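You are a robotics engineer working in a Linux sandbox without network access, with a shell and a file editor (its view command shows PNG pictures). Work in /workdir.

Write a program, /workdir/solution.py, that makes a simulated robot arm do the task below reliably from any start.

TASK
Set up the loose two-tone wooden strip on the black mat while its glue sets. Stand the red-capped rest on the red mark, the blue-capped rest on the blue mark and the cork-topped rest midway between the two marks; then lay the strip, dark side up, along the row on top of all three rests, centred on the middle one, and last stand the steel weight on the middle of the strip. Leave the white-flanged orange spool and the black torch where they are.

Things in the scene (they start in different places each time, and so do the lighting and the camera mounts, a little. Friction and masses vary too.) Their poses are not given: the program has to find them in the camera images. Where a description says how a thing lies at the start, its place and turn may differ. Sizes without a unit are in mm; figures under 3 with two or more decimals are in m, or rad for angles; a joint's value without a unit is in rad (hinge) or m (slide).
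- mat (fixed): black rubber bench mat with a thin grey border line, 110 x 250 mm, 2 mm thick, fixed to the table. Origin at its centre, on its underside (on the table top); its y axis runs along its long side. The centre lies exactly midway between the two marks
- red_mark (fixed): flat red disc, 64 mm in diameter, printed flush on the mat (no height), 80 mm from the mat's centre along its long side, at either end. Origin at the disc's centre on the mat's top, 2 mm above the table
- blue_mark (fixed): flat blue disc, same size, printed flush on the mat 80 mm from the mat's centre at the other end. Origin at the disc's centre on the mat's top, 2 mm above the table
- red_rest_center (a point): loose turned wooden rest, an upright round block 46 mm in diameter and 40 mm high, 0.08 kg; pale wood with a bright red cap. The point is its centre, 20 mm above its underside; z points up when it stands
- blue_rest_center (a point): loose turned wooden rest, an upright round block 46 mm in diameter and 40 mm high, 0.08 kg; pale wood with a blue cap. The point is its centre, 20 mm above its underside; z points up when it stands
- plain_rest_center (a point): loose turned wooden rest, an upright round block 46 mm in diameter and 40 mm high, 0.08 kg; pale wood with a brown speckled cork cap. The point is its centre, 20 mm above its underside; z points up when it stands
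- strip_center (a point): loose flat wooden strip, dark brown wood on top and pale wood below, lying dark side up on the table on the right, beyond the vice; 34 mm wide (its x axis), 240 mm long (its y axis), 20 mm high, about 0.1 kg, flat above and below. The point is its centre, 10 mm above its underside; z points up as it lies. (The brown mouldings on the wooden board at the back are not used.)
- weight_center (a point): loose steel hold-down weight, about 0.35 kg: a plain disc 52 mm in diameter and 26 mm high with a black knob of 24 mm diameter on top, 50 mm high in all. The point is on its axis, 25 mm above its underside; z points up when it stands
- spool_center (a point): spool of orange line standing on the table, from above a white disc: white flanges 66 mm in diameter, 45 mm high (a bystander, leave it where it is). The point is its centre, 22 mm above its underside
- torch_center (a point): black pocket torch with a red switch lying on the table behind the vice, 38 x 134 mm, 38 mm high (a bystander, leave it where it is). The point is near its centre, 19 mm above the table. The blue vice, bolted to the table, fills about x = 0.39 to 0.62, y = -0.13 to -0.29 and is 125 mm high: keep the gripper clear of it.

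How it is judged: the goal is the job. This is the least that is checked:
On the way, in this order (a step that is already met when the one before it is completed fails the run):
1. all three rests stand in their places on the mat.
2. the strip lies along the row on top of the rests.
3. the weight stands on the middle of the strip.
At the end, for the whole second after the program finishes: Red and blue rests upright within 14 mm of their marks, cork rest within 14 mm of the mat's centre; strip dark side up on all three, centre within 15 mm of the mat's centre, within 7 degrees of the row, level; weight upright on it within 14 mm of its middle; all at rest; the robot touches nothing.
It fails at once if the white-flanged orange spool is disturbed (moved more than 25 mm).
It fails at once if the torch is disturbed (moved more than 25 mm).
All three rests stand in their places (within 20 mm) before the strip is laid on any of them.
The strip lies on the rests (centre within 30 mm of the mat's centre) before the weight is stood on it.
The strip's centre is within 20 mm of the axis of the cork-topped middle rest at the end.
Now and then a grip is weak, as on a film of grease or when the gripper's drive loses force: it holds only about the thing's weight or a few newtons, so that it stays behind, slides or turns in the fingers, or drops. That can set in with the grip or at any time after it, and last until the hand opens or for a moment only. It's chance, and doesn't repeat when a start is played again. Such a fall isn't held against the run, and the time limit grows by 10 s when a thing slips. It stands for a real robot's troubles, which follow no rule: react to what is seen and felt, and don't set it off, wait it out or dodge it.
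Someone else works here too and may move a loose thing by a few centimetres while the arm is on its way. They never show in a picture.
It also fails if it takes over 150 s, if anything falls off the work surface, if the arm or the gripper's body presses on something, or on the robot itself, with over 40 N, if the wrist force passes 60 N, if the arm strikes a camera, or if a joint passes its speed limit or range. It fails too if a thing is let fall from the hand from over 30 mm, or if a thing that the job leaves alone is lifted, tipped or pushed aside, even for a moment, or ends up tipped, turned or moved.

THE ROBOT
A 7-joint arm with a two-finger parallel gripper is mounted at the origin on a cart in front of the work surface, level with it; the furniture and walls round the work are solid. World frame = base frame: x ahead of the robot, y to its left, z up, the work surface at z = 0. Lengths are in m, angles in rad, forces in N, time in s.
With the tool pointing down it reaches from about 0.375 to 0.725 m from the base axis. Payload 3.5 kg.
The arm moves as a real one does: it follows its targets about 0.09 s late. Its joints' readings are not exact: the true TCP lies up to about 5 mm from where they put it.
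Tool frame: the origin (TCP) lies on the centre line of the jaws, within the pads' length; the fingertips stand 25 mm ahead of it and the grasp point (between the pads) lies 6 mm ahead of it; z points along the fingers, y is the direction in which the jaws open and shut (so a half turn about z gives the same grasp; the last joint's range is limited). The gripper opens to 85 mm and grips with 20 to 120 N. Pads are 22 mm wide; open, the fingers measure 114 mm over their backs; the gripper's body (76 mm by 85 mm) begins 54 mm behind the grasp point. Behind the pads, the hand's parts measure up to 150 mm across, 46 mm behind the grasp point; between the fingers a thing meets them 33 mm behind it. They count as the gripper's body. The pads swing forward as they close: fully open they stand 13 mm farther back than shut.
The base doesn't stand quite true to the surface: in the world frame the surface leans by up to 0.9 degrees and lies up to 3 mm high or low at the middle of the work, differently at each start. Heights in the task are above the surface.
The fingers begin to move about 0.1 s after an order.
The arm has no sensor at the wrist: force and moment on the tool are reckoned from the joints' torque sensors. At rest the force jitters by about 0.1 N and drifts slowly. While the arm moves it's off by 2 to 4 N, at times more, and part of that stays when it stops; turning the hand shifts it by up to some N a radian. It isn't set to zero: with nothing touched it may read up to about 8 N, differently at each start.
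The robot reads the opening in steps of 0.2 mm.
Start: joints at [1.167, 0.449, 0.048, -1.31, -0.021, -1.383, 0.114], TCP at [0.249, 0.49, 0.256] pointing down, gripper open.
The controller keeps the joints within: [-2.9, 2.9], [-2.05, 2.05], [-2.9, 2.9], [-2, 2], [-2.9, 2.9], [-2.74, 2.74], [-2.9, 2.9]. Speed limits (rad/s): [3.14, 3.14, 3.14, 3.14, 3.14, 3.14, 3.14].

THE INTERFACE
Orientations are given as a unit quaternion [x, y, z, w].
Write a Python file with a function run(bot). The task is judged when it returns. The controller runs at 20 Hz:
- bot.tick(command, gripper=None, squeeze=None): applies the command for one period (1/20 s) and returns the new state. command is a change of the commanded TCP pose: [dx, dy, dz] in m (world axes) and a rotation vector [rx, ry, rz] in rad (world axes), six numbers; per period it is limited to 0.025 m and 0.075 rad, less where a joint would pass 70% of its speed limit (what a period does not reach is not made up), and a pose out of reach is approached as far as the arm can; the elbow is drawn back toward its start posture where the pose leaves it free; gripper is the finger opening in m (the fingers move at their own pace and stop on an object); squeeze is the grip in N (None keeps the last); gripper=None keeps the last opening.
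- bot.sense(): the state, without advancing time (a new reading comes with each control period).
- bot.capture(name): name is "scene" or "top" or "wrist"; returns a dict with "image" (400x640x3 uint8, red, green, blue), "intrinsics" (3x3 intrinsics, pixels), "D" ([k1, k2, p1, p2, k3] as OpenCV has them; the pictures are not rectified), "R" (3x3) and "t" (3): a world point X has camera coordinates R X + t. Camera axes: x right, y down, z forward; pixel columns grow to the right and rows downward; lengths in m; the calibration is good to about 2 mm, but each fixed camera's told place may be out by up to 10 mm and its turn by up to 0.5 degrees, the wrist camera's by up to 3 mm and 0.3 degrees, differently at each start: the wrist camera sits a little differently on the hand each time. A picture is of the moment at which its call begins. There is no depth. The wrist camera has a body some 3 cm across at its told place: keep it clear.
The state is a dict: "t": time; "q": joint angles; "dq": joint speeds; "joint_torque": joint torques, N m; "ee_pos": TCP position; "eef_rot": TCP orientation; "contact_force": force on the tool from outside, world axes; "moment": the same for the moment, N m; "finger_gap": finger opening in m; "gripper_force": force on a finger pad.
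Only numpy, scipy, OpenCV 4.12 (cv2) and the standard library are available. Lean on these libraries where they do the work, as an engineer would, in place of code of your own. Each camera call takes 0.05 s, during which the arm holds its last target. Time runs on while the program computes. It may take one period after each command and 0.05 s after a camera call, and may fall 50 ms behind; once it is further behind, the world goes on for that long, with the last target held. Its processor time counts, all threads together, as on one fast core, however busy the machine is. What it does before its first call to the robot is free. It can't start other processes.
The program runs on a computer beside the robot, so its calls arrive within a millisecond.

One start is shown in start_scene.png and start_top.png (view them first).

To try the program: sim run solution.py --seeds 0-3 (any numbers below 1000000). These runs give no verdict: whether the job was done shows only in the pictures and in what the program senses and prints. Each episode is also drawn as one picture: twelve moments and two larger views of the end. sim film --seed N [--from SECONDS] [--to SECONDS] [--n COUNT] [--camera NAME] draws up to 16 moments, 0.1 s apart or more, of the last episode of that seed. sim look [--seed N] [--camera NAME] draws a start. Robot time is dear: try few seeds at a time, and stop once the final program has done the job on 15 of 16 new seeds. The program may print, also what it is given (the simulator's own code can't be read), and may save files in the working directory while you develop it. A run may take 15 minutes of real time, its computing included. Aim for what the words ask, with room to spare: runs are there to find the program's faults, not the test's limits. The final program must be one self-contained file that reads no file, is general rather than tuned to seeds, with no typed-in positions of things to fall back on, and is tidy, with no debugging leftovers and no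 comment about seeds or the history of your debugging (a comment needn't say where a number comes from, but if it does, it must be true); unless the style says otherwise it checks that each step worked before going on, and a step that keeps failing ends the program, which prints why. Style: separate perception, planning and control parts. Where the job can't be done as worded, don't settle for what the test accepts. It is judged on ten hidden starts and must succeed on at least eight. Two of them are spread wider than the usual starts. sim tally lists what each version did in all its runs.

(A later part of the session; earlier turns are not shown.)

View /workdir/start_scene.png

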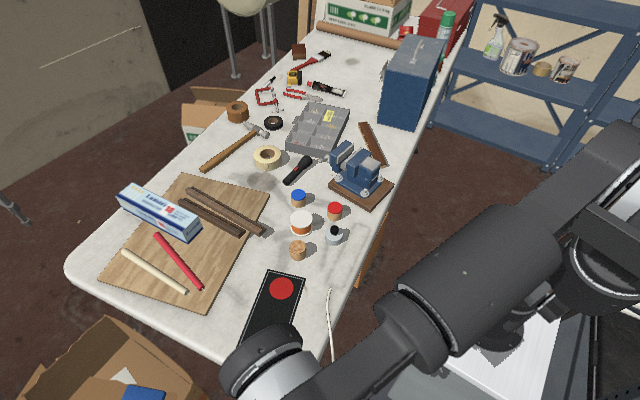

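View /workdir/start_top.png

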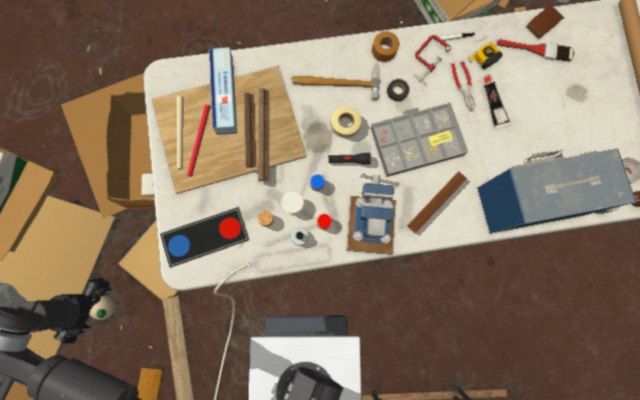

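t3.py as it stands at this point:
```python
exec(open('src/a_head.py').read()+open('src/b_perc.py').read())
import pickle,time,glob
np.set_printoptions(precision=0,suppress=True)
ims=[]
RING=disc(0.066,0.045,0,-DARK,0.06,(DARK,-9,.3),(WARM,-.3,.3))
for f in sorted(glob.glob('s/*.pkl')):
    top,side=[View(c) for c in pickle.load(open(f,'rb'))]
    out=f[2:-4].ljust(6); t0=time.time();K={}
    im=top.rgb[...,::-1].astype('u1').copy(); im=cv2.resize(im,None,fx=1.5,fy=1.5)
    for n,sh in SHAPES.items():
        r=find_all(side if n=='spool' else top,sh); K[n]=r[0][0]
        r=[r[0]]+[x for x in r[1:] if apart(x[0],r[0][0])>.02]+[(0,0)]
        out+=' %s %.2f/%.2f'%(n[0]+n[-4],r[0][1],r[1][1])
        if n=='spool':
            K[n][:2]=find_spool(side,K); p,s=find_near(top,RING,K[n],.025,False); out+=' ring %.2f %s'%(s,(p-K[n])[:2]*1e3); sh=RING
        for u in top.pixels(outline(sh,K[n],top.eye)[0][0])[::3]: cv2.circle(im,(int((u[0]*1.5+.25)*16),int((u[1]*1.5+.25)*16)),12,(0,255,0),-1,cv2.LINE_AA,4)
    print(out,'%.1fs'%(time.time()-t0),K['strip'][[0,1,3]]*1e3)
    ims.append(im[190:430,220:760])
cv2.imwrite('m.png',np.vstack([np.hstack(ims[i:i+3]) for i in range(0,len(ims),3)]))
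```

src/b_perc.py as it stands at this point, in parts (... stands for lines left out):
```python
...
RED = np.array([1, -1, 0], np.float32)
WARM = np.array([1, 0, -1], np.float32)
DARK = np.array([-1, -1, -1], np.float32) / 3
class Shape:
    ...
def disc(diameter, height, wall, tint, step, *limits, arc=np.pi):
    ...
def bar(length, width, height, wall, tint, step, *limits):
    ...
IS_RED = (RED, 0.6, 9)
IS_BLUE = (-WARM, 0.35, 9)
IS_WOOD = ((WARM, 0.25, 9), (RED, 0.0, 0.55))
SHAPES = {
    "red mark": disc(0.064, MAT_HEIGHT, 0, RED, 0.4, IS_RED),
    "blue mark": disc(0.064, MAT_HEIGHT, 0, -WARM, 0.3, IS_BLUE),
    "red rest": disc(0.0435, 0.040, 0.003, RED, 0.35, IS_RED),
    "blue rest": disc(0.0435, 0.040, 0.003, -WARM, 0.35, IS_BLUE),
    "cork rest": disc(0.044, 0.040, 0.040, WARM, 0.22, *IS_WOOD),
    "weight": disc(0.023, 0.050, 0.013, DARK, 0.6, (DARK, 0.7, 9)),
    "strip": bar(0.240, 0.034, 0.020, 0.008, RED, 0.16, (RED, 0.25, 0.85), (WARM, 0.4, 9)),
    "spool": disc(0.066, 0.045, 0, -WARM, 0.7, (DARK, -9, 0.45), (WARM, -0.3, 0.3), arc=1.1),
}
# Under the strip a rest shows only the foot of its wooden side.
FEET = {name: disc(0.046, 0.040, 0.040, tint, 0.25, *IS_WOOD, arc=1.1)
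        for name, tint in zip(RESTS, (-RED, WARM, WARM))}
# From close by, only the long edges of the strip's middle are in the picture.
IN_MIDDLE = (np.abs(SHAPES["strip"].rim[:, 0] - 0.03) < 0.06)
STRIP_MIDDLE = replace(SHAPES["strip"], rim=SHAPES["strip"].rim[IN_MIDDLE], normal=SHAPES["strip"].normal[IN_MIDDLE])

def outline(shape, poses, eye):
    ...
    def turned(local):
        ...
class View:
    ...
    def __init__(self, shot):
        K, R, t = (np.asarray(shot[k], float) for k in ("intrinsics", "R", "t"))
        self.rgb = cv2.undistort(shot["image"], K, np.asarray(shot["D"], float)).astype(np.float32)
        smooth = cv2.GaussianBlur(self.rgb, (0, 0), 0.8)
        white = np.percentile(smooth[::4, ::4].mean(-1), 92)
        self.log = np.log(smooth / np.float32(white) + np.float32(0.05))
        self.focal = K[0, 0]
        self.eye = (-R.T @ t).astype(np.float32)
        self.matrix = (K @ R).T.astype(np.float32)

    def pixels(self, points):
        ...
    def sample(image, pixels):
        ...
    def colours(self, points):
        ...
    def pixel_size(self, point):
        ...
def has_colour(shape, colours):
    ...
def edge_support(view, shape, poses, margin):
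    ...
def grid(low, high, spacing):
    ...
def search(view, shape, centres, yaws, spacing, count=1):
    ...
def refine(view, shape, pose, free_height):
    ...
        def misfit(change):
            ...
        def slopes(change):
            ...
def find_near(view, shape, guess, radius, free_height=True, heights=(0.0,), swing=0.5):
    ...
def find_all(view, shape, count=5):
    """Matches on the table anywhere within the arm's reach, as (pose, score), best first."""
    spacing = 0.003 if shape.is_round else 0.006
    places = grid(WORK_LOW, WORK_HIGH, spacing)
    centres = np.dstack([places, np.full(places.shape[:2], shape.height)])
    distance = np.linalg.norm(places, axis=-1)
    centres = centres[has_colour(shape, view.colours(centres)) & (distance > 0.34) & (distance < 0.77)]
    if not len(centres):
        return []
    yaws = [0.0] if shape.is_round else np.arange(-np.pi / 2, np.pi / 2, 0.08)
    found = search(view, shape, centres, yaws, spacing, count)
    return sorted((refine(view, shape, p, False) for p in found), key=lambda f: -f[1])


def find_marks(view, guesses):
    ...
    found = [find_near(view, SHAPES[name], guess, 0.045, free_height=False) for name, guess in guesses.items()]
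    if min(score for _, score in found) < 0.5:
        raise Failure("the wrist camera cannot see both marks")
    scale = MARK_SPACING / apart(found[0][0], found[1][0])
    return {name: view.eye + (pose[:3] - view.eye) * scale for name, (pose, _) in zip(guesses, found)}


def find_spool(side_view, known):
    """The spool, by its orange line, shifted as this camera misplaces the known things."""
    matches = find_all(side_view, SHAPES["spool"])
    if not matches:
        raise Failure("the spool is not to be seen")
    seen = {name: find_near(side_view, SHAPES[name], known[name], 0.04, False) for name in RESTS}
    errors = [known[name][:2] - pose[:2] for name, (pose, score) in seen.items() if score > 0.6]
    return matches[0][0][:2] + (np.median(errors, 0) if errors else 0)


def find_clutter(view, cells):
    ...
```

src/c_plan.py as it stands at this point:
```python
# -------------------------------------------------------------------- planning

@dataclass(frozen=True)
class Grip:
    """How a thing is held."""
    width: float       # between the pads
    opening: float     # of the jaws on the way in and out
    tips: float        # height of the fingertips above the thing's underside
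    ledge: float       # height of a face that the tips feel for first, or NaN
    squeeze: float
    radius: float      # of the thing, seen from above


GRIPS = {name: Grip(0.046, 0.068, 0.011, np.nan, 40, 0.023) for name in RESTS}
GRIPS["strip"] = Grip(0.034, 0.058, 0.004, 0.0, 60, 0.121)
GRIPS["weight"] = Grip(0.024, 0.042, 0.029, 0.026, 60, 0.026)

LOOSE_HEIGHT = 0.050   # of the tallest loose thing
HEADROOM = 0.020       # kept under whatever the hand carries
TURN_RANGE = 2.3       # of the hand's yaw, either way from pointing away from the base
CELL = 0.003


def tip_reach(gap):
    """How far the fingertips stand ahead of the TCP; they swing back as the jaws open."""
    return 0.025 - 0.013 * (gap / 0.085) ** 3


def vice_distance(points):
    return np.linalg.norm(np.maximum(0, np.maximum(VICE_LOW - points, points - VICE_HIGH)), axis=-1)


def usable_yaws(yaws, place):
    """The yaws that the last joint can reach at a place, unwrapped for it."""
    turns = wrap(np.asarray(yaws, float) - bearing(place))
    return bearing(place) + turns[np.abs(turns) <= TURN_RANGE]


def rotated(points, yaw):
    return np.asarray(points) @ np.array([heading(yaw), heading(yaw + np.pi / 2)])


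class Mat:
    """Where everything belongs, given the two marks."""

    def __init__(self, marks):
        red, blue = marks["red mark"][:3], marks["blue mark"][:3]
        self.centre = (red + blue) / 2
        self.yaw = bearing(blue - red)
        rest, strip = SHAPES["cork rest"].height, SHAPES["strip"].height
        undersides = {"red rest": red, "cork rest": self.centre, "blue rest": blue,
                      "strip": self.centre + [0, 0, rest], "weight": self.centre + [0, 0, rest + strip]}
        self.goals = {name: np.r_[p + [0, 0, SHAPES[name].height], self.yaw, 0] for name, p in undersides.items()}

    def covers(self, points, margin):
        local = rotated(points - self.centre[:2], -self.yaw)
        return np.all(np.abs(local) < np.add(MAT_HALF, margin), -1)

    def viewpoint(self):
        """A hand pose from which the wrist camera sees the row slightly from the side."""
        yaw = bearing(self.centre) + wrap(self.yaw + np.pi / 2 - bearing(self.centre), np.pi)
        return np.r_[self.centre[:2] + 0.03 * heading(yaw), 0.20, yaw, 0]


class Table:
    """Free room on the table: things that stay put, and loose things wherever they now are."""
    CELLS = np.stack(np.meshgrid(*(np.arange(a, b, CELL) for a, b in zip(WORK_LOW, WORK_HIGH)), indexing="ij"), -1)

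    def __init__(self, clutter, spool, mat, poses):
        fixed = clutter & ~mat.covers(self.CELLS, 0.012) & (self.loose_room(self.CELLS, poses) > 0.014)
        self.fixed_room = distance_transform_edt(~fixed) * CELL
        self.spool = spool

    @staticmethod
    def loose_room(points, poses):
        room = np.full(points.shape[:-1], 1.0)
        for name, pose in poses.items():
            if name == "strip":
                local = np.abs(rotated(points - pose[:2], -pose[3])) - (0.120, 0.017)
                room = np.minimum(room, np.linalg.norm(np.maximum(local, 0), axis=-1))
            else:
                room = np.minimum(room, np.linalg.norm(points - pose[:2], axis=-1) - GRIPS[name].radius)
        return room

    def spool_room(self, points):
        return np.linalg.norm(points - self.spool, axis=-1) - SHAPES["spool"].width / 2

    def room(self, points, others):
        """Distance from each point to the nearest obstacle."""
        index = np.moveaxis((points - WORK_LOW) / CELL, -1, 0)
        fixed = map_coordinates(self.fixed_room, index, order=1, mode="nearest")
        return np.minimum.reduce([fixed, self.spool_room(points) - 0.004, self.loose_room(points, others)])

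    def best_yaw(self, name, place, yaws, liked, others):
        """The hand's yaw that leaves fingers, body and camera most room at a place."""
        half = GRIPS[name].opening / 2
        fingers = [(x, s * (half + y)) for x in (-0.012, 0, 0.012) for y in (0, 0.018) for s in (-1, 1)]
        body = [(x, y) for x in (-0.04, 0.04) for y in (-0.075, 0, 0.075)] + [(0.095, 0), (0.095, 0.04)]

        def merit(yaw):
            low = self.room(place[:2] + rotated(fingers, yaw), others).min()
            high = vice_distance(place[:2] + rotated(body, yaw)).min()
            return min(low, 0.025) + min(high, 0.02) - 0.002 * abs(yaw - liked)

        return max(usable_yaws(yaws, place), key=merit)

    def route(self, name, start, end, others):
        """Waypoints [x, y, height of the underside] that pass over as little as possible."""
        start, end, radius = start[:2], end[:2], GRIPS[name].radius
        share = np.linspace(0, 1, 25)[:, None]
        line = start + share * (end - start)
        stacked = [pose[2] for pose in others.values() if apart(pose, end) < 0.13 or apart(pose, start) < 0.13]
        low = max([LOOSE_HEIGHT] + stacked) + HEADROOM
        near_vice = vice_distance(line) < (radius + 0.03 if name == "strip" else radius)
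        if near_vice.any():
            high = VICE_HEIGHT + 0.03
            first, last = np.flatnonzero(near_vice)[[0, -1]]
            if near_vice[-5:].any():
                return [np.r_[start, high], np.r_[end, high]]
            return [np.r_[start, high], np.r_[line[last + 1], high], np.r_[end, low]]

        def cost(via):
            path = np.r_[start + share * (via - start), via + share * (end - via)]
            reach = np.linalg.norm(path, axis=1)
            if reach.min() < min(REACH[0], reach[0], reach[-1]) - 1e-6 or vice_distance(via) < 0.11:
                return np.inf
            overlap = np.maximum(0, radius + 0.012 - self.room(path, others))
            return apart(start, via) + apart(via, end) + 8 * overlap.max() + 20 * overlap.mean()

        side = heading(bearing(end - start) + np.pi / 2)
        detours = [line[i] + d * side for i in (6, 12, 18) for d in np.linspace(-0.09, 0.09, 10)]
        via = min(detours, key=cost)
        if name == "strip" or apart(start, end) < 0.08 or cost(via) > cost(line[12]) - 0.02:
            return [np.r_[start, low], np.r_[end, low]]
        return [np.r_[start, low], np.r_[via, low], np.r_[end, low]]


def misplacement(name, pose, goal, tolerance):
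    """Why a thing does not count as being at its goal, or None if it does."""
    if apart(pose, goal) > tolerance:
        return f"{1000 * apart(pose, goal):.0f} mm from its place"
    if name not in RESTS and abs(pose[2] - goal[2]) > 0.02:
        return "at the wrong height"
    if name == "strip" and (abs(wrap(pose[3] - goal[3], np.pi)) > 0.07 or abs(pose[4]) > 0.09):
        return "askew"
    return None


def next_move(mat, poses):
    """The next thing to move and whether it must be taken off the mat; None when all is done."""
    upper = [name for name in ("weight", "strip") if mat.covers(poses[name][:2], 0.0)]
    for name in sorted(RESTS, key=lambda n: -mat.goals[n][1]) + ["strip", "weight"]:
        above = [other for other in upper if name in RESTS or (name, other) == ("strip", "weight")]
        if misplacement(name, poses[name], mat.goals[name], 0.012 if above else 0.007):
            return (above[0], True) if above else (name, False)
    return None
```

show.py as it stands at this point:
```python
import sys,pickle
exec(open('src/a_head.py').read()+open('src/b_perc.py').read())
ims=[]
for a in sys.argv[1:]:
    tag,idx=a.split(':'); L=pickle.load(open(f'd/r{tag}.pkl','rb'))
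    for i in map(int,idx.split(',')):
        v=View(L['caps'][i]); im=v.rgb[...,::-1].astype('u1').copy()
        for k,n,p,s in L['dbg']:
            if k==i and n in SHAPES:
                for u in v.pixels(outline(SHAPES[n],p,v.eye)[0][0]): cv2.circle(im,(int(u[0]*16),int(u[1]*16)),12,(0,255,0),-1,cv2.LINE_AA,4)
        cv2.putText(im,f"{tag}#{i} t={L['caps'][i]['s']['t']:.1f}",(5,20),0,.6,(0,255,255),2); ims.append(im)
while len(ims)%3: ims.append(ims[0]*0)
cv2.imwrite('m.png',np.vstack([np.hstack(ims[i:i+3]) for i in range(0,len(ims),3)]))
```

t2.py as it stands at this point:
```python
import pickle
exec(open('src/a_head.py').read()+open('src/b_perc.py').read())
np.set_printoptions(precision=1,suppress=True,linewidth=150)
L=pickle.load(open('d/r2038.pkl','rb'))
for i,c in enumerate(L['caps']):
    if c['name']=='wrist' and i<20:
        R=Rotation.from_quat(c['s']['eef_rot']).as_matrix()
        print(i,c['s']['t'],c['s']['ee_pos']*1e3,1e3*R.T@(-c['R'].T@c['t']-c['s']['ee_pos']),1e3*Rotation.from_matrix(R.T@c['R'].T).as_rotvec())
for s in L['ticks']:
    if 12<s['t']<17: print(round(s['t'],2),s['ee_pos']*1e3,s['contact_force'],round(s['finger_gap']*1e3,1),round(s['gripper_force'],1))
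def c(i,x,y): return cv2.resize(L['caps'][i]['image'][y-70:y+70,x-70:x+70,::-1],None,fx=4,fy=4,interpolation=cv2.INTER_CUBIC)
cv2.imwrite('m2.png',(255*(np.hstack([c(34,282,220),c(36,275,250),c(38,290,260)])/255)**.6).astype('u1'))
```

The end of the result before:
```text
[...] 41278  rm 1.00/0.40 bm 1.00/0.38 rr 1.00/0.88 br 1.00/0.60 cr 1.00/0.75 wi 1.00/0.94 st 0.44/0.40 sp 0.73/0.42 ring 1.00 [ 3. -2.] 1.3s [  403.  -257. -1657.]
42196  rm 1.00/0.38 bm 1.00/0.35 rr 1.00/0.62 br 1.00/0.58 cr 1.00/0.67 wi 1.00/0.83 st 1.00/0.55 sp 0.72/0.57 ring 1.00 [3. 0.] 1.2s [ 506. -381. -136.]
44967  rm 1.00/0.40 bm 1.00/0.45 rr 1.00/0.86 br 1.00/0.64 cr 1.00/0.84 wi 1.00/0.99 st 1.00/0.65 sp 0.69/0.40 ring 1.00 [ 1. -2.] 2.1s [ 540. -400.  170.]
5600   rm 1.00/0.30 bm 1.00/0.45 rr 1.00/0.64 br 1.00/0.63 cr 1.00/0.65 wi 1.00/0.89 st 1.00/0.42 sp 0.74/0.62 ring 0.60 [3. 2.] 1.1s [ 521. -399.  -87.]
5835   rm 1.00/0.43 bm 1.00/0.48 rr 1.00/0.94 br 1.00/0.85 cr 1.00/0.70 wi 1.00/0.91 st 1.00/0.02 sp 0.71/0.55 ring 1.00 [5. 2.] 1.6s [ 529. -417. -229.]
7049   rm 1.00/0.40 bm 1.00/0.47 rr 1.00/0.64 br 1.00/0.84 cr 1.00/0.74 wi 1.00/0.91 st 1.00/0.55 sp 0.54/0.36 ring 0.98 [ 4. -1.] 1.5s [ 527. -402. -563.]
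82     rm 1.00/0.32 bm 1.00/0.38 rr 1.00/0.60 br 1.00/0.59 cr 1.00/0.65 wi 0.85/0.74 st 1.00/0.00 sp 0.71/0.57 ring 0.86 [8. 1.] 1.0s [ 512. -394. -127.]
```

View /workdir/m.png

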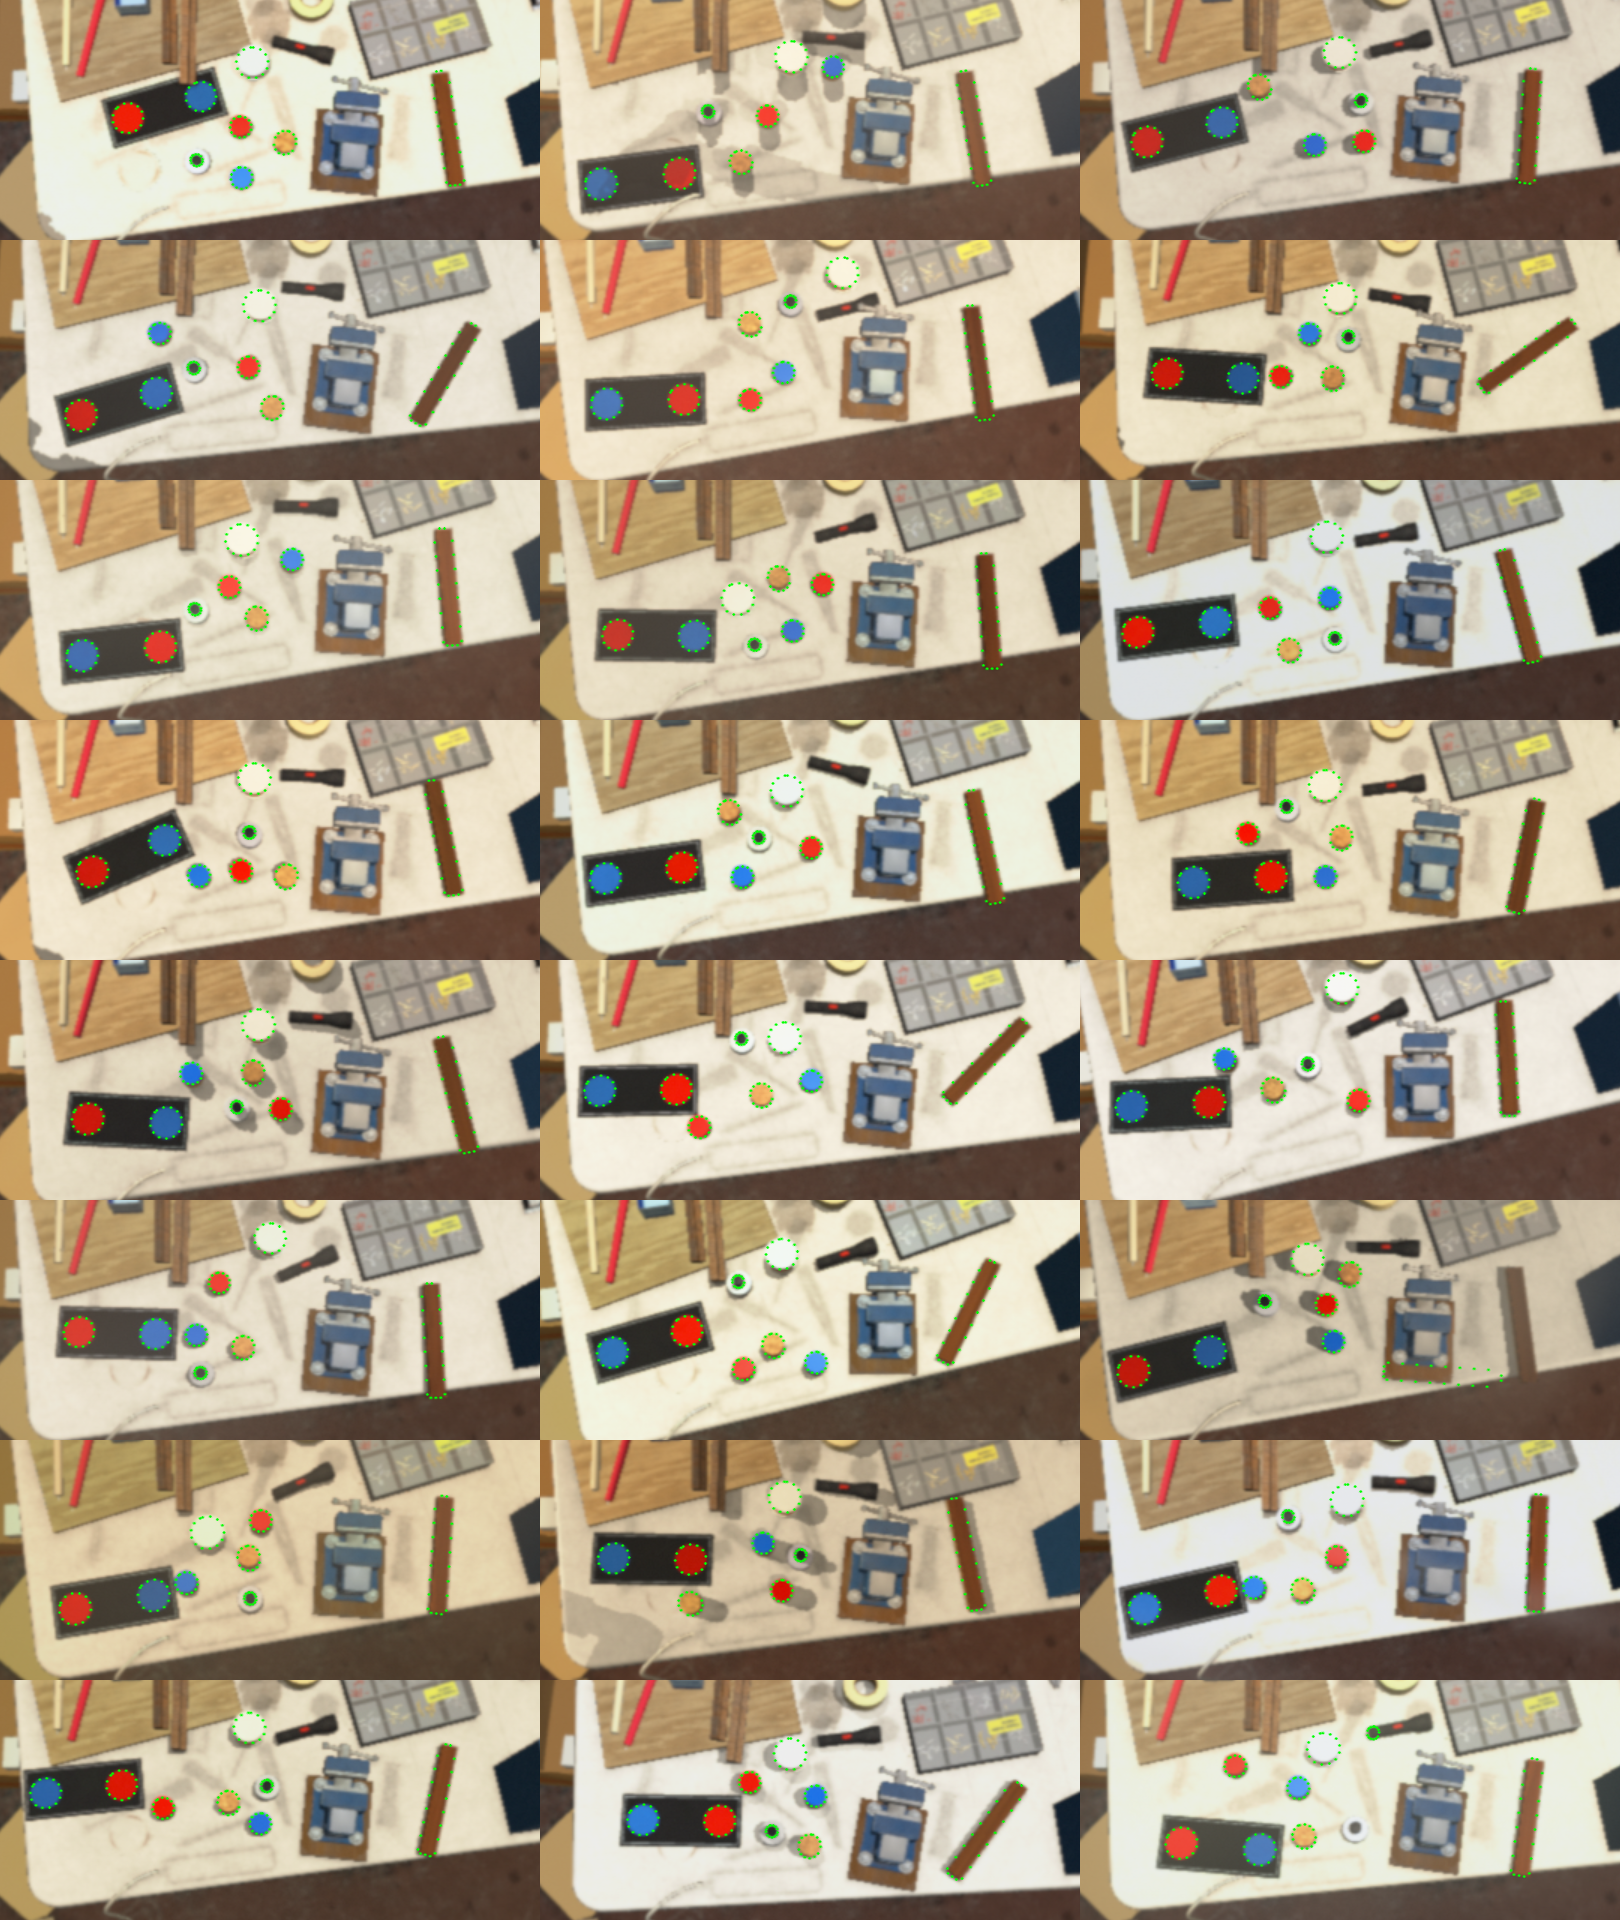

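```bash
cd /workdir; python3 - <<'E'
s=open('src/b_perc.py').read()
s=s.replace('''        white = np.percentile(smooth[::4, ::4].mean(-1), 92)
        self.log = np.log(smooth / np.float32(white) + np.float32(0.05))
''','''        some = smooth[::4, ::4].reshape(-1, 3)
        white = np.median(some[some.min(1) >= np.percentile(some.min(1), 88)], 0)  # the lit table
        self.log = np.log(smooth / white + np.float32(0.04))
''')
a=s.index('IS_RED ='); b=s.index('# Under the strip')
s=s[:a]+'''IS_RED = (RED, 0.5, 9)
IS_BLUE = (-WARM, 0.35, 9)
IS_WOOD = ((WARM, 0.15, 9), (RED, -0.05, 0.5))
IS_WHITE = ((DARK, -9, 0.45), (WARM, -0.35, 0.2))
SHAPES = {
    "red mark": disc(0.064, MAT_HEIGHT, 0, RED, 0.4, IS_RED),
    "blue mark": disc(0.064, MAT_HEIGHT, 0, -WARM, 0.3, IS_BLUE),
    "red rest": disc(0.0435, 0.040, 0.003, RED, 0.35, IS_RED),
    "blue rest": disc(0.0435, 0.040, 0.003, -WARM, 0.35, IS_BLUE),
    "cork rest": disc(0.0443, 0.040, 0.040, WARM, 0.22, *IS_WOOD),
    "weight": disc(0.023, 0.050, 0.013, DARK, 0.55, (DARK, 0.4, 9), (WARM, -0.45, 0.3)),
    "strip": bar(0.240, 0.034, 0.020, 0.008, RED, 0.15, (RED, 0.1, 0.8), (WARM, 0.17, 9)),
    "spool": disc(0.066, 0.045, 0, -DARK, 0.06, *IS_WHITE),
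}
# From the side, the spool's white flange stands out against its orange line.
SPOOL_SIDE = disc(0.066, 0.045, 0, -WARM, 0.7, *IS_WHITE, arc=1.1)
'''+s[b:]
a=s.index('def find_spool(')
s=s[:a]+'''def find_anywhere(top, side, name, taken=()):
    """The pose on which both fixed cameras agree best, away from the places already taken."""
    shape = SHAPES[name]
    if name == "spool":
        pairs = [(find_near(top, shape, pose, 0.035, False), score) for pose, score in find_all(side, SPOOL_SIDE)]
    else:
        pairs = [(match, find_near(side, shape, match[0], 0.035, False, swing=0.05)[1])
                 for match in find_all(top, shape)]
    ranked = [(score + side_score, pose) for (pose, score), side_score in pairs
              if score > 0.5 and all(apart(pose, place) > 0.028 for place in taken)]
    DEBUG("any " + name, [r[0] / 10 for r in ranked], 0)
    return max(ranked, key=lambda r: r[0])[1] if ranked else None


def find_clutter(view, cells):
    """Masks of the cells that hold anything dark or coloured, and of those that hold wood."""
    colours = np.nan_to_num(view.colours(np.dstack([cells, np.full(cells.shape[:2], 0.02)])))
    masks = ((colours @ DARK > 0.8) | (np.abs(colours @ WARM) > 0.25), has_colour(SHAPES["cork rest"], colours))
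    return [cv2.morphologyEx(m.astype(np.uint8), cv2.MORPH_OPEN, np.ones((n, n), np.uint8)) > 0
            for m, n in zip(masks, (3, 5))]


'''
s=s.replace('''    centres = centres[has_colour(shape, view.colours(centres)) & (distance > 0.34) & (distance < 0.77)]''','''    centres = centres[has_colour(shape, view.colours(centres)) & (distance > 0.34) & (distance < 0.78)]''')
open('src/b_perc.py','w').write(s)

s=open('src/c_plan.py').read()
s=s.replace('''    CELLS = np.stack(np.meshgrid(*(np.arange(a, b, CELL) for a, b in zip(WORK_LOW, WORK_HIGH)), indexing="ij"), -1)
''','''    CELLS = grid(WORK_LOW, WORK_HIGH, CELL)
''')
s=s.replace('''        fixed = clutter & ~mat.covers(self.CELLS, 0.012) & (self.loose_room(self.CELLS, poses) > 0.014)
''','''        anything, wood = clutter
        fixed = np.where(mat.covers(self.CELLS, 0.012), wood, anything) & (self.loose_room(self.CELLS, poses) > 0.014)
''')
s=s.replace("self.yaw = bearing(blue - red)","self.yaw = bearing(self.centre) + wrap(bearing(blue - red) - bearing(self.centre), np.pi)")
s=s.replace('''        return max(usable_yaws(yaws, place), key=merit)''','''        DEBUG("yaw merit", [max(map(merit, usable_yaws(yaws, place)))], 0)
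        return max(usable_yaws(yaws, place), key=merit)''')
open('src/c_plan.py','w').write(s)
E
cat > t3.py <<'E'
DB=[]
def DEBUG(n,p,s): DB.append(sorted(p)[::-1])
exec(open('src/a_head.py').read()+open('src/b_perc.py').read()+open('src/c_plan.py').read())
import pickle,time,glob
np.set_printoptions(precision=0,suppress=True)
ims=[]
for f in sorted(glob.glob('s/*.pkl')):
    top,side=[View(c) for c in pickle.load(open(f,'rb'))]
    out=f[2:-4].ljust(6); t0=time.time();K={}
    for n,sh in SHAPES.items():
        K[n]=find_all(top,sh,1)[0][0] if 'mark' in n else find_anywhere(top,side,n,list(K.values()))
        if 'mark' not in n: out+=' %s %s'%(n[0]+n[-4],'/'.join('%.1f'%(10*x) for x in DB[-1][:3]))
    print(out,'%.1fs'%(time.time()-t0))
    mat=Mat(K); P={n:K[n] for n in GRIPS}
    T=Table(find_clutter(top,Table.CELLS),K['spool'][:2],mat,P)
    im=View.sample(top.rgb,top.pixels(np.dstack([T.CELLS,T.CELLS[...,0]*0+.02])))[...,::-1].copy()
    r=T.room(T.CELLS,P); im[r<=0]=im[r<=0]*.6+np.array([100,0,100])
    ims.append(cv2.resize(np.nan_to_num(im[::-1,::-1][:,20:380]).astype('u1'),None,fx=1.5,fy=1.5))
cv2.imwrite('m.png',np.vstack([np.hstack(ims[i:i+3]) for i in range(0,len(ims),3)]))
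E
OMP_NUM_THREADS=1 python3 t3.py
cat > t4.py <<'E'
def DEBUG(*a): pass
exec(open('src/a_head.py').read()+open('src/b_perc.py').read())
import pickle
np.set_printoptions(precision=1,suppress=True)
for tag,ii in ((2038,(33,34,35,36,37,38)),(19087,())):
  L=pickle.load(open(f'd/r{tag}.pkl','rb'))
  for k,n,p,s in L['dbg']:
    v=View(L['caps'][k]); c=L['caps'][k]['s']
    if n=='weight' and k in ii: r=find_near(v,SHAPES[n],np.r_[p[:2],.048,0,0],.02); print(k,n,r[0]*1e3,r[1])
    if n=='strip' and k<34: r=find_near(v,SHAPES[n] if c['ee_pos'][2]>.15 else STRIP_MIDDLE,p,.03); print(k,n,r[0]*1e3,r[1])
    if n=='strip' and k==38 and tag==2038: r=find_near(v,SHAPES[n],p,.03); print(k,n,r[0]*1e3,r[1])
    if n in('hand strip','hand weight'):
        y=Rotation.from_quat(c['eef_rot']).as_euler('ZYX')[0]; h=np.r_[c['ee_pos'],y,0]
        r=find_near(v,STRIP_MIDDLE if 'strip' in n else SHAPES['weight'],h-[0,0,.007,0,0],.012,heights=np.arange(-0.024, 0.007, 0.006),swing=0); print(k,n,(r[0]-h)*1e3,r[1])
    if n.startswith('  err') and 'rest' in n and k>25:
        g=[x for x in L['dbg'] if x[0]==k]; i=[j for j,x in enumerate(g) if x[1]==n][0]; goal=g[i-1][2]-p
        r=find_near(v,FEET[n[6:]],goal,.03,False); print(k,'foot',n,(r[0]-goal)[:2]*1e3,r[1])
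E
python3 t4.py
```

View /workdir/m.png

```text
11345  rr 2.0 br 2.0/1.3/0.8 cr 2.0/1.2/1.1 wi 2.0/1.8/1.6 st 1.8/1.8/1.0 sp 1.6/1.0/1.0 2.2s
15402  rr 2.0 br 2.0 cr 2.0/1.3/1.3 wi 2.0/1.7/1.5 st 1.9 sp 1.7/1.2/1.1 2.1s
17306  rr 2.0 br 2.0/1.3/1.3 cr 2.0/1.3/1.3 wi 2.0/1.7/1.6 st 2.0 sp 1.7/1.2/1.0 2.1s
18675  rr 2.0 br 2.0/1.1 cr 2.0/1.2/1.2 wi 2.0/1.8/1.6 st 2.0/1.7/1.6 sp 1.7/1.2/1.1 2.1s
18754  rr 2.0 br 2.0/1.1 cr 2.0/1.3/1.2 wi 2.0/1.7/1.5 st 1.8/1.8 sp 1.5/1.0/1.0 2.2s
20402  rr 2.0 br 2.0/1.1/0.7 cr 2.0/1.5/1.4 wi 2.0/1.7/1.6 st 1.7/1.2/1.0 sp 1.6/1.2/1.1 2.0s
21722  rr 2.0 br 2.0 cr 2.0/1.4/1.3 wi 2.0/1.7/1.7 st 2.0/1.7 sp 1.7/1.2/1.1 2.1s
21910  rr 2.0 br 2.0/1.3/1.2 cr 2.0/1.2/1.2 wi 2.0/1.7/1.5 st 2.0/1.6/0.6 sp 1.7/1.2 2.0s
21925  rr 2.0 br 2.0/1.3/1.3 cr 2.0/1.4/1.3 wi 2.0/1.7/1.7 st 2.0 sp 1.6/1.1/1.0 2.0s
25251  rr 2.0 br 2.0/1.0/0.6 cr 2.0/1.3/1.2 wi 2.0/1.7/1.6 st 1.8/0.5 sp 1.5/1.1/1.0 2.0s
26796  rr 2.0 br 2.0/1.6/1.4 cr 2.0/1.3/1.3 wi 2.0/1.8/1.7 st 2.0/2.0/1.1 sp 1.6/1.2/0.9 2.0s
29132  rr 2.0 br 2.0/1.2/1.2 cr 2.0/1.4/1.3 wi 2.0/1.7/1.7 st 2.0/1.1/0.8 sp 1.7/1.2/1.0 2.1s
29428  rr 2.0 br 2.0/1.4/1.3 cr 2.0/1.4/1.3 wi 2.0/1.7/1.7 st 2.0/1.1 sp 1.7/1.0/0.9 2.1s
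30577  rr 2.0 br 2.0/1.3/1.1 cr 2.0/1.4/1.3 wi 2.0/1.8/1.6 st 2.0/1.7/1.6 sp 1.6/1.0/0.9 2.1s
33053  rr 2.0 br 2.0/1.1/0.7 cr 2.0/1.3/1.1 wi 2.0/1.7/1.7 st 2.0 sp 1.4/0.9/0.9 2.1s
35045  rr 2.0 br 2.0/1.3/1.2 cr 2.0/1.4/1.3 wi 2.0/1.7/1.6 st 2.0/2.0/0.6 sp 1.7/1.2/1.1 2.0s
36404  rr 2.0 br 2.0/1.1/0.9 cr 1.9/1.4/1.3 wi 2.0/1.6/1.6 st 2.0/1.7/1.6 sp 1.4/0.9/0.8 2.1s
41278  rr 2.0 br 2.0/1.3 cr 1.9/1.3/1.3 wi 2.0/1.7/1.7 st 1.8/1.1/1.1 sp 1.7/1.0/1.0 2.1s
42196  rr 2.0 br 2.0/1.0 cr 2.0/1.3/1.1 wi 2.0/1.7/1.5 st 2.0/1.0/0.6 sp 1.7/1.2/1.0 1.6s
44967  rr 2.0 br 2.0/1.3/1.2 cr 2.0/1.3/1.2 wi 2.0/1.7/1.7 st 2.0/1.2/1.1 sp 1.7/1.2/0.9 2.1s
5600   rr 2.0 br 2.0/1.1 cr 2.0/1.3/1.2 wi 2.0/1.8/1.7 st 2.0/2.0/2.0 sp 1.3/1.2 2.1s
5835   rr 2.0 br 2.0/1.4/1.3 cr 2.0/1.2/1.1 wi 2.0/1.7/1.7 st 2.0 sp 1.7/1.2/1.0 2.1s
7049   rr 2.0 br 2.0/1.1/0.8 cr 2.0/1.4/1.2 wi 2.0/1.7/1.7 st 2.0/2.0/1.6 sp 1.5/1.0/0.9 2.2s
82     rr 2.0 br 2.0 cr 2.0/1.2/1.2 wi 2.0/1.7/1.6 st 1.9 sp 1.6/1.2/1.1 2.2s
26 foot   err red rest [-4.1  0.4] 1.0
26 foot   err cork rest [-3.8 -5.7] 1.0
26 foot   err blue rest [-4.8 -1.9] 1.0
27 strip [ 503.1 -394.3   10.5  176.2   -3.5] 0.95570034
28 strip [ 506.  -393.5   10.   174.3   15.1] 1.0
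29 hand strip [   0.2   -1.1  -12.6   -2.4 -123.3] 0.58028287
30 hand strip [  0.1  -0.8 -31.   -0.4   0.3] 0.5
31 hand strip [  0.7   0.  -15.4  -1.4  15.5] 0.9583333
32 foot   err red rest [-4.1  0.5] 0.983875
32 foot   err cork rest [-3.8 -5.8] 1.0
32 foot   err blue rest [-4.8 -2. ] 0.9336934
32 strip [ 454.3  299.2   59.6 1565.6   17.8] 0.8957579
33 weight [426.3  -4.5  41.3   0.    0. ] 1.0
34 weight [427.4  -4.7  44.6   0.    0. ] 1.0
35 hand weight [ 8.3 -1.8 -3.   1.5  0. ] 0.90061796
36 hand weight [ 8.7 -1.8 -2.8  0.3  0. ] 0.893404
37 hand weight [    6.7     6.4    -2.4 -1000.2     0. ] 0.88406813
38 foot   err red rest [-4.   0.4] 0.9856094
38 foot   err cork rest [-3.8 -5.8] 1.0
38 foot   err blue rest [-4.9 -2. ] 0.93525773
38 strip [ 454.3  299.1   59.7 1563.3   19.2] 0.73963207
21 strip [ 498.1 -400.7    9.5 -141.3   -5.9] 0.96635354
22 strip [ 505.5 -402.1   11.4 -144.7   24.6] 1.0
23 hand strip [ -0.1  -0.5 -31.    1.8   1.3] 0.53293157
24 hand strip [ -0.   -0.2 -25.5   2.3  -9.6] 0.47678962
25 hand strip [ -0.9  -0.2 -11.3   0.5   6.3] 0.86202925
26 foot   err red rest [-0.3 -1.7] 0.95965195
26 foot   err cork rest [-2.3  0.2] 1.0
26 foot   err blue rest [-2.4 -1.6] 0.8147844
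26 strip [ 455.9  187.8   56.1 1831.1   -6.2] 0.7813603
27 strip [ 459.5  188.6   54.6 1851.2  -19. ] 0.82476723
28 strip [ 456.2  205.4   59.6 1860.9  -79.3] 0.8625455
29 strip [ 459.9  188.    55.1 1850.4   -4.9] 0.85046023
30 strip [ 460.   191.4   57.9 1855.4  -32.9] 0.9789204
31 strip [ 459.9  188.2   55.3 1850.7   -6.9] 0.84497994
32 strip [ 459.   194.2   58.1 1850.   -21.4] 0.986785
33 strip [ 459.9  188.1   55.5 1850.5   -3.1] 0.84515184
```

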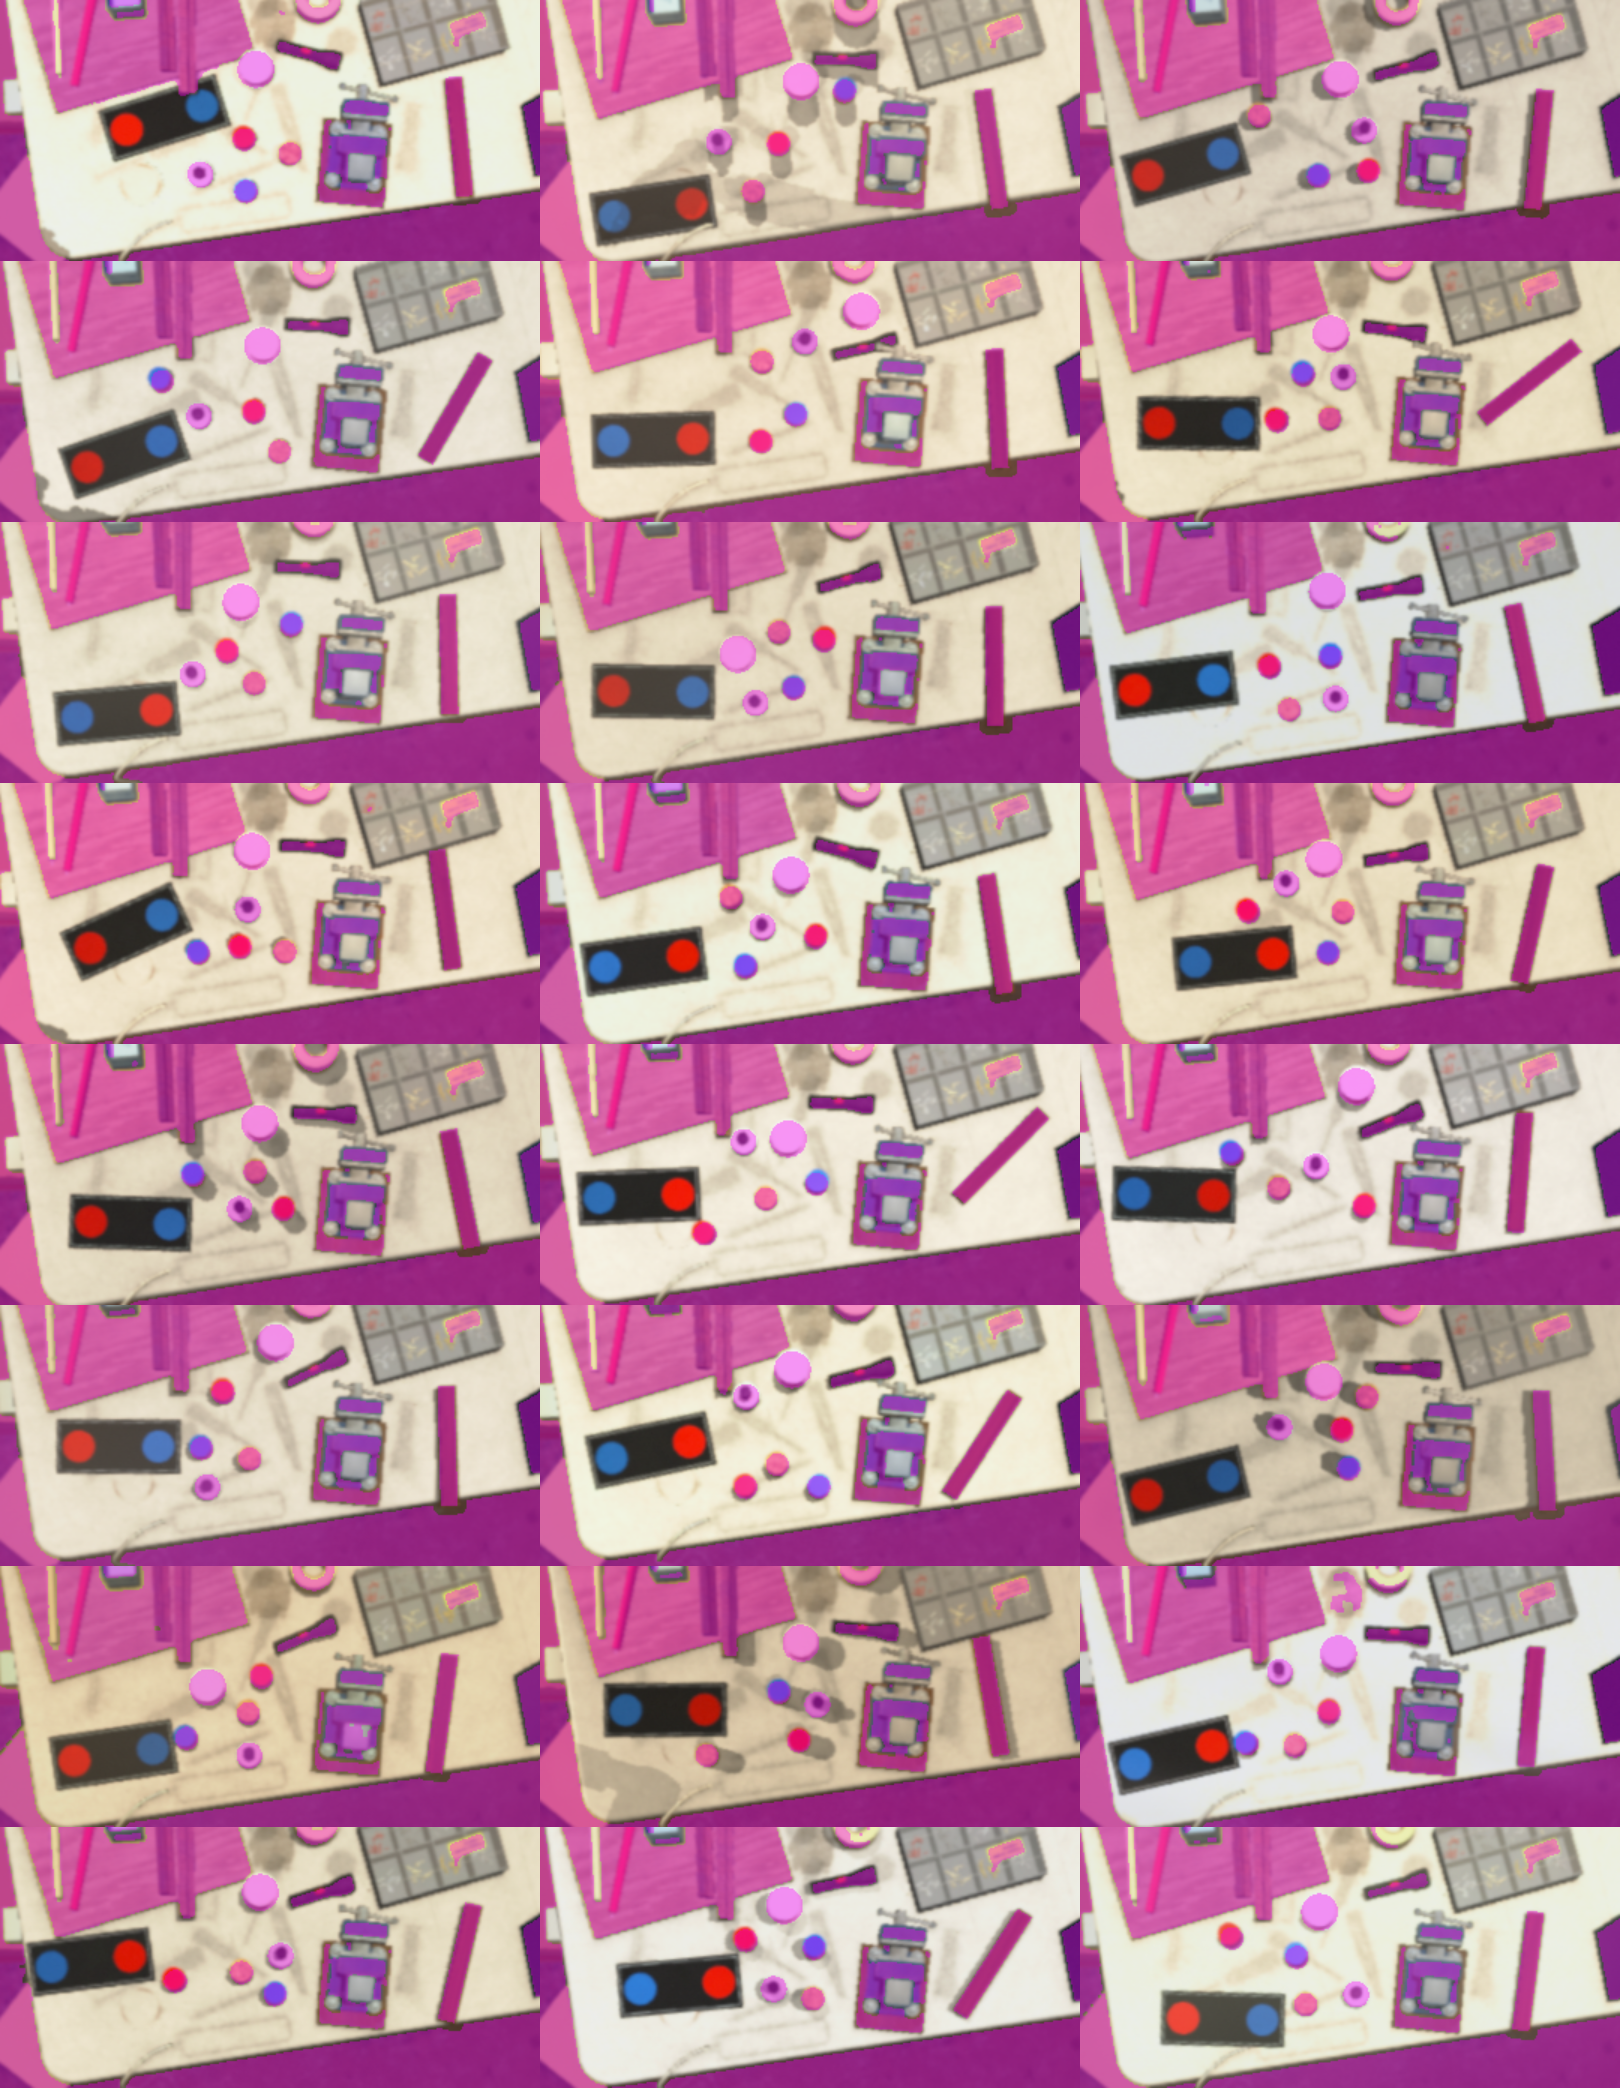

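```bash
cd /workdir; cat > t5.py <<'E'
def DEBUG(*a): pass
exec(open('src/a_head.py').read()+open('src/b_perc.py').read())
import pickle
np.set_printoptions(precision=2,suppress=True,linewidth=200)
L=pickle.load(open(f'd/r2038.pkl','rb'))
c=L['caps'][30];v=View(c);c=c['s']
y=Rotation.from_quat(c['eef_rot']).as_euler('ZYX')[0]; h=np.r_[c['ee_pos'],y,0]
for z in (-.008,-.014):
  print(edge_support(v,STRIP_MIDDLE,h+[0,0,z,0,0],.003))
print(v.log[80,200:325:5]@RED); print(v.log[80,200:325:5]@WARM);print(v.rgb[80,200:325:5].T)
print(v.pixels(outline(STRIP_MIDDLE,h+[0,0,-.008,0,0],v.eye)[0][0]).T)
E
python3 t5.py
```

```text
[[1. 1. 1. 1. 1. 1. 1. 1. 1. 1. 1. 1. 1. 1. 1. 1. 1. 1. 1. 1. 1. 1. 1. 1.]]
[[1. 1. 1. 1. 1. 1. 1. 1. 1. 1. 1. 1. 1. 1. 1. 1. 1. 1. 1. 1. 1. 1. 1. 1.]]
[0.   0.   0.02 0.36 0.36 0.35 0.35 0.36 0.36 0.38 0.36 0.36 0.36 0.34 0.35 0.36 0.37 0.36 0.36 0.36 0.36 0.36 0.37 0.02 0.  ]
[0.01 0.01 0.03 0.62 0.64 0.62 0.62 0.63 0.65 0.66 0.63 0.66 0.65 0.62 0.64 0.65 0.64 0.64 0.64 0.63 0.64 0.63 0.64 0.03 0.  ]
[[202. 202. 193. 133. 132. 128. 130. 131. 134. 135. 137. 136. 136. 136. 129. 123. 126. 130. 134. 133. 130. 126. 123. 190. 219.]
 [196. 197. 185.  87.  88.  86.  86.  87.  89.  87.  91.  90.  90.  92.  86.  82.  83.  86.  88.  87.  86.  84.  79. 184. 213.]
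 [183. 184. 172.  62.  61.  60.  60.  60.  60.  59.  64.  60.  61.  63.  59.  56.  58.  59.  59.  61.  59.  58.  55. 171. 200.]]
[[311.99 311.89 311.79 311.69 311.58 311.47 311.35 311.22 311.1  310.96 310.82 310.67 228.05 226.25 224.37 222.42 220.38 218.25 216.02 213.7  211.26 208.71 206.03 203.21]
 [328.02 308.21 287.63 266.22 243.94 220.74 196.54 171.29 144.92 117.35  88.5   58.28 340.66 320.07 298.63 276.28 252.97 228.64 203.2  176.6  148.74 119.53  88.88  56.67]]
```

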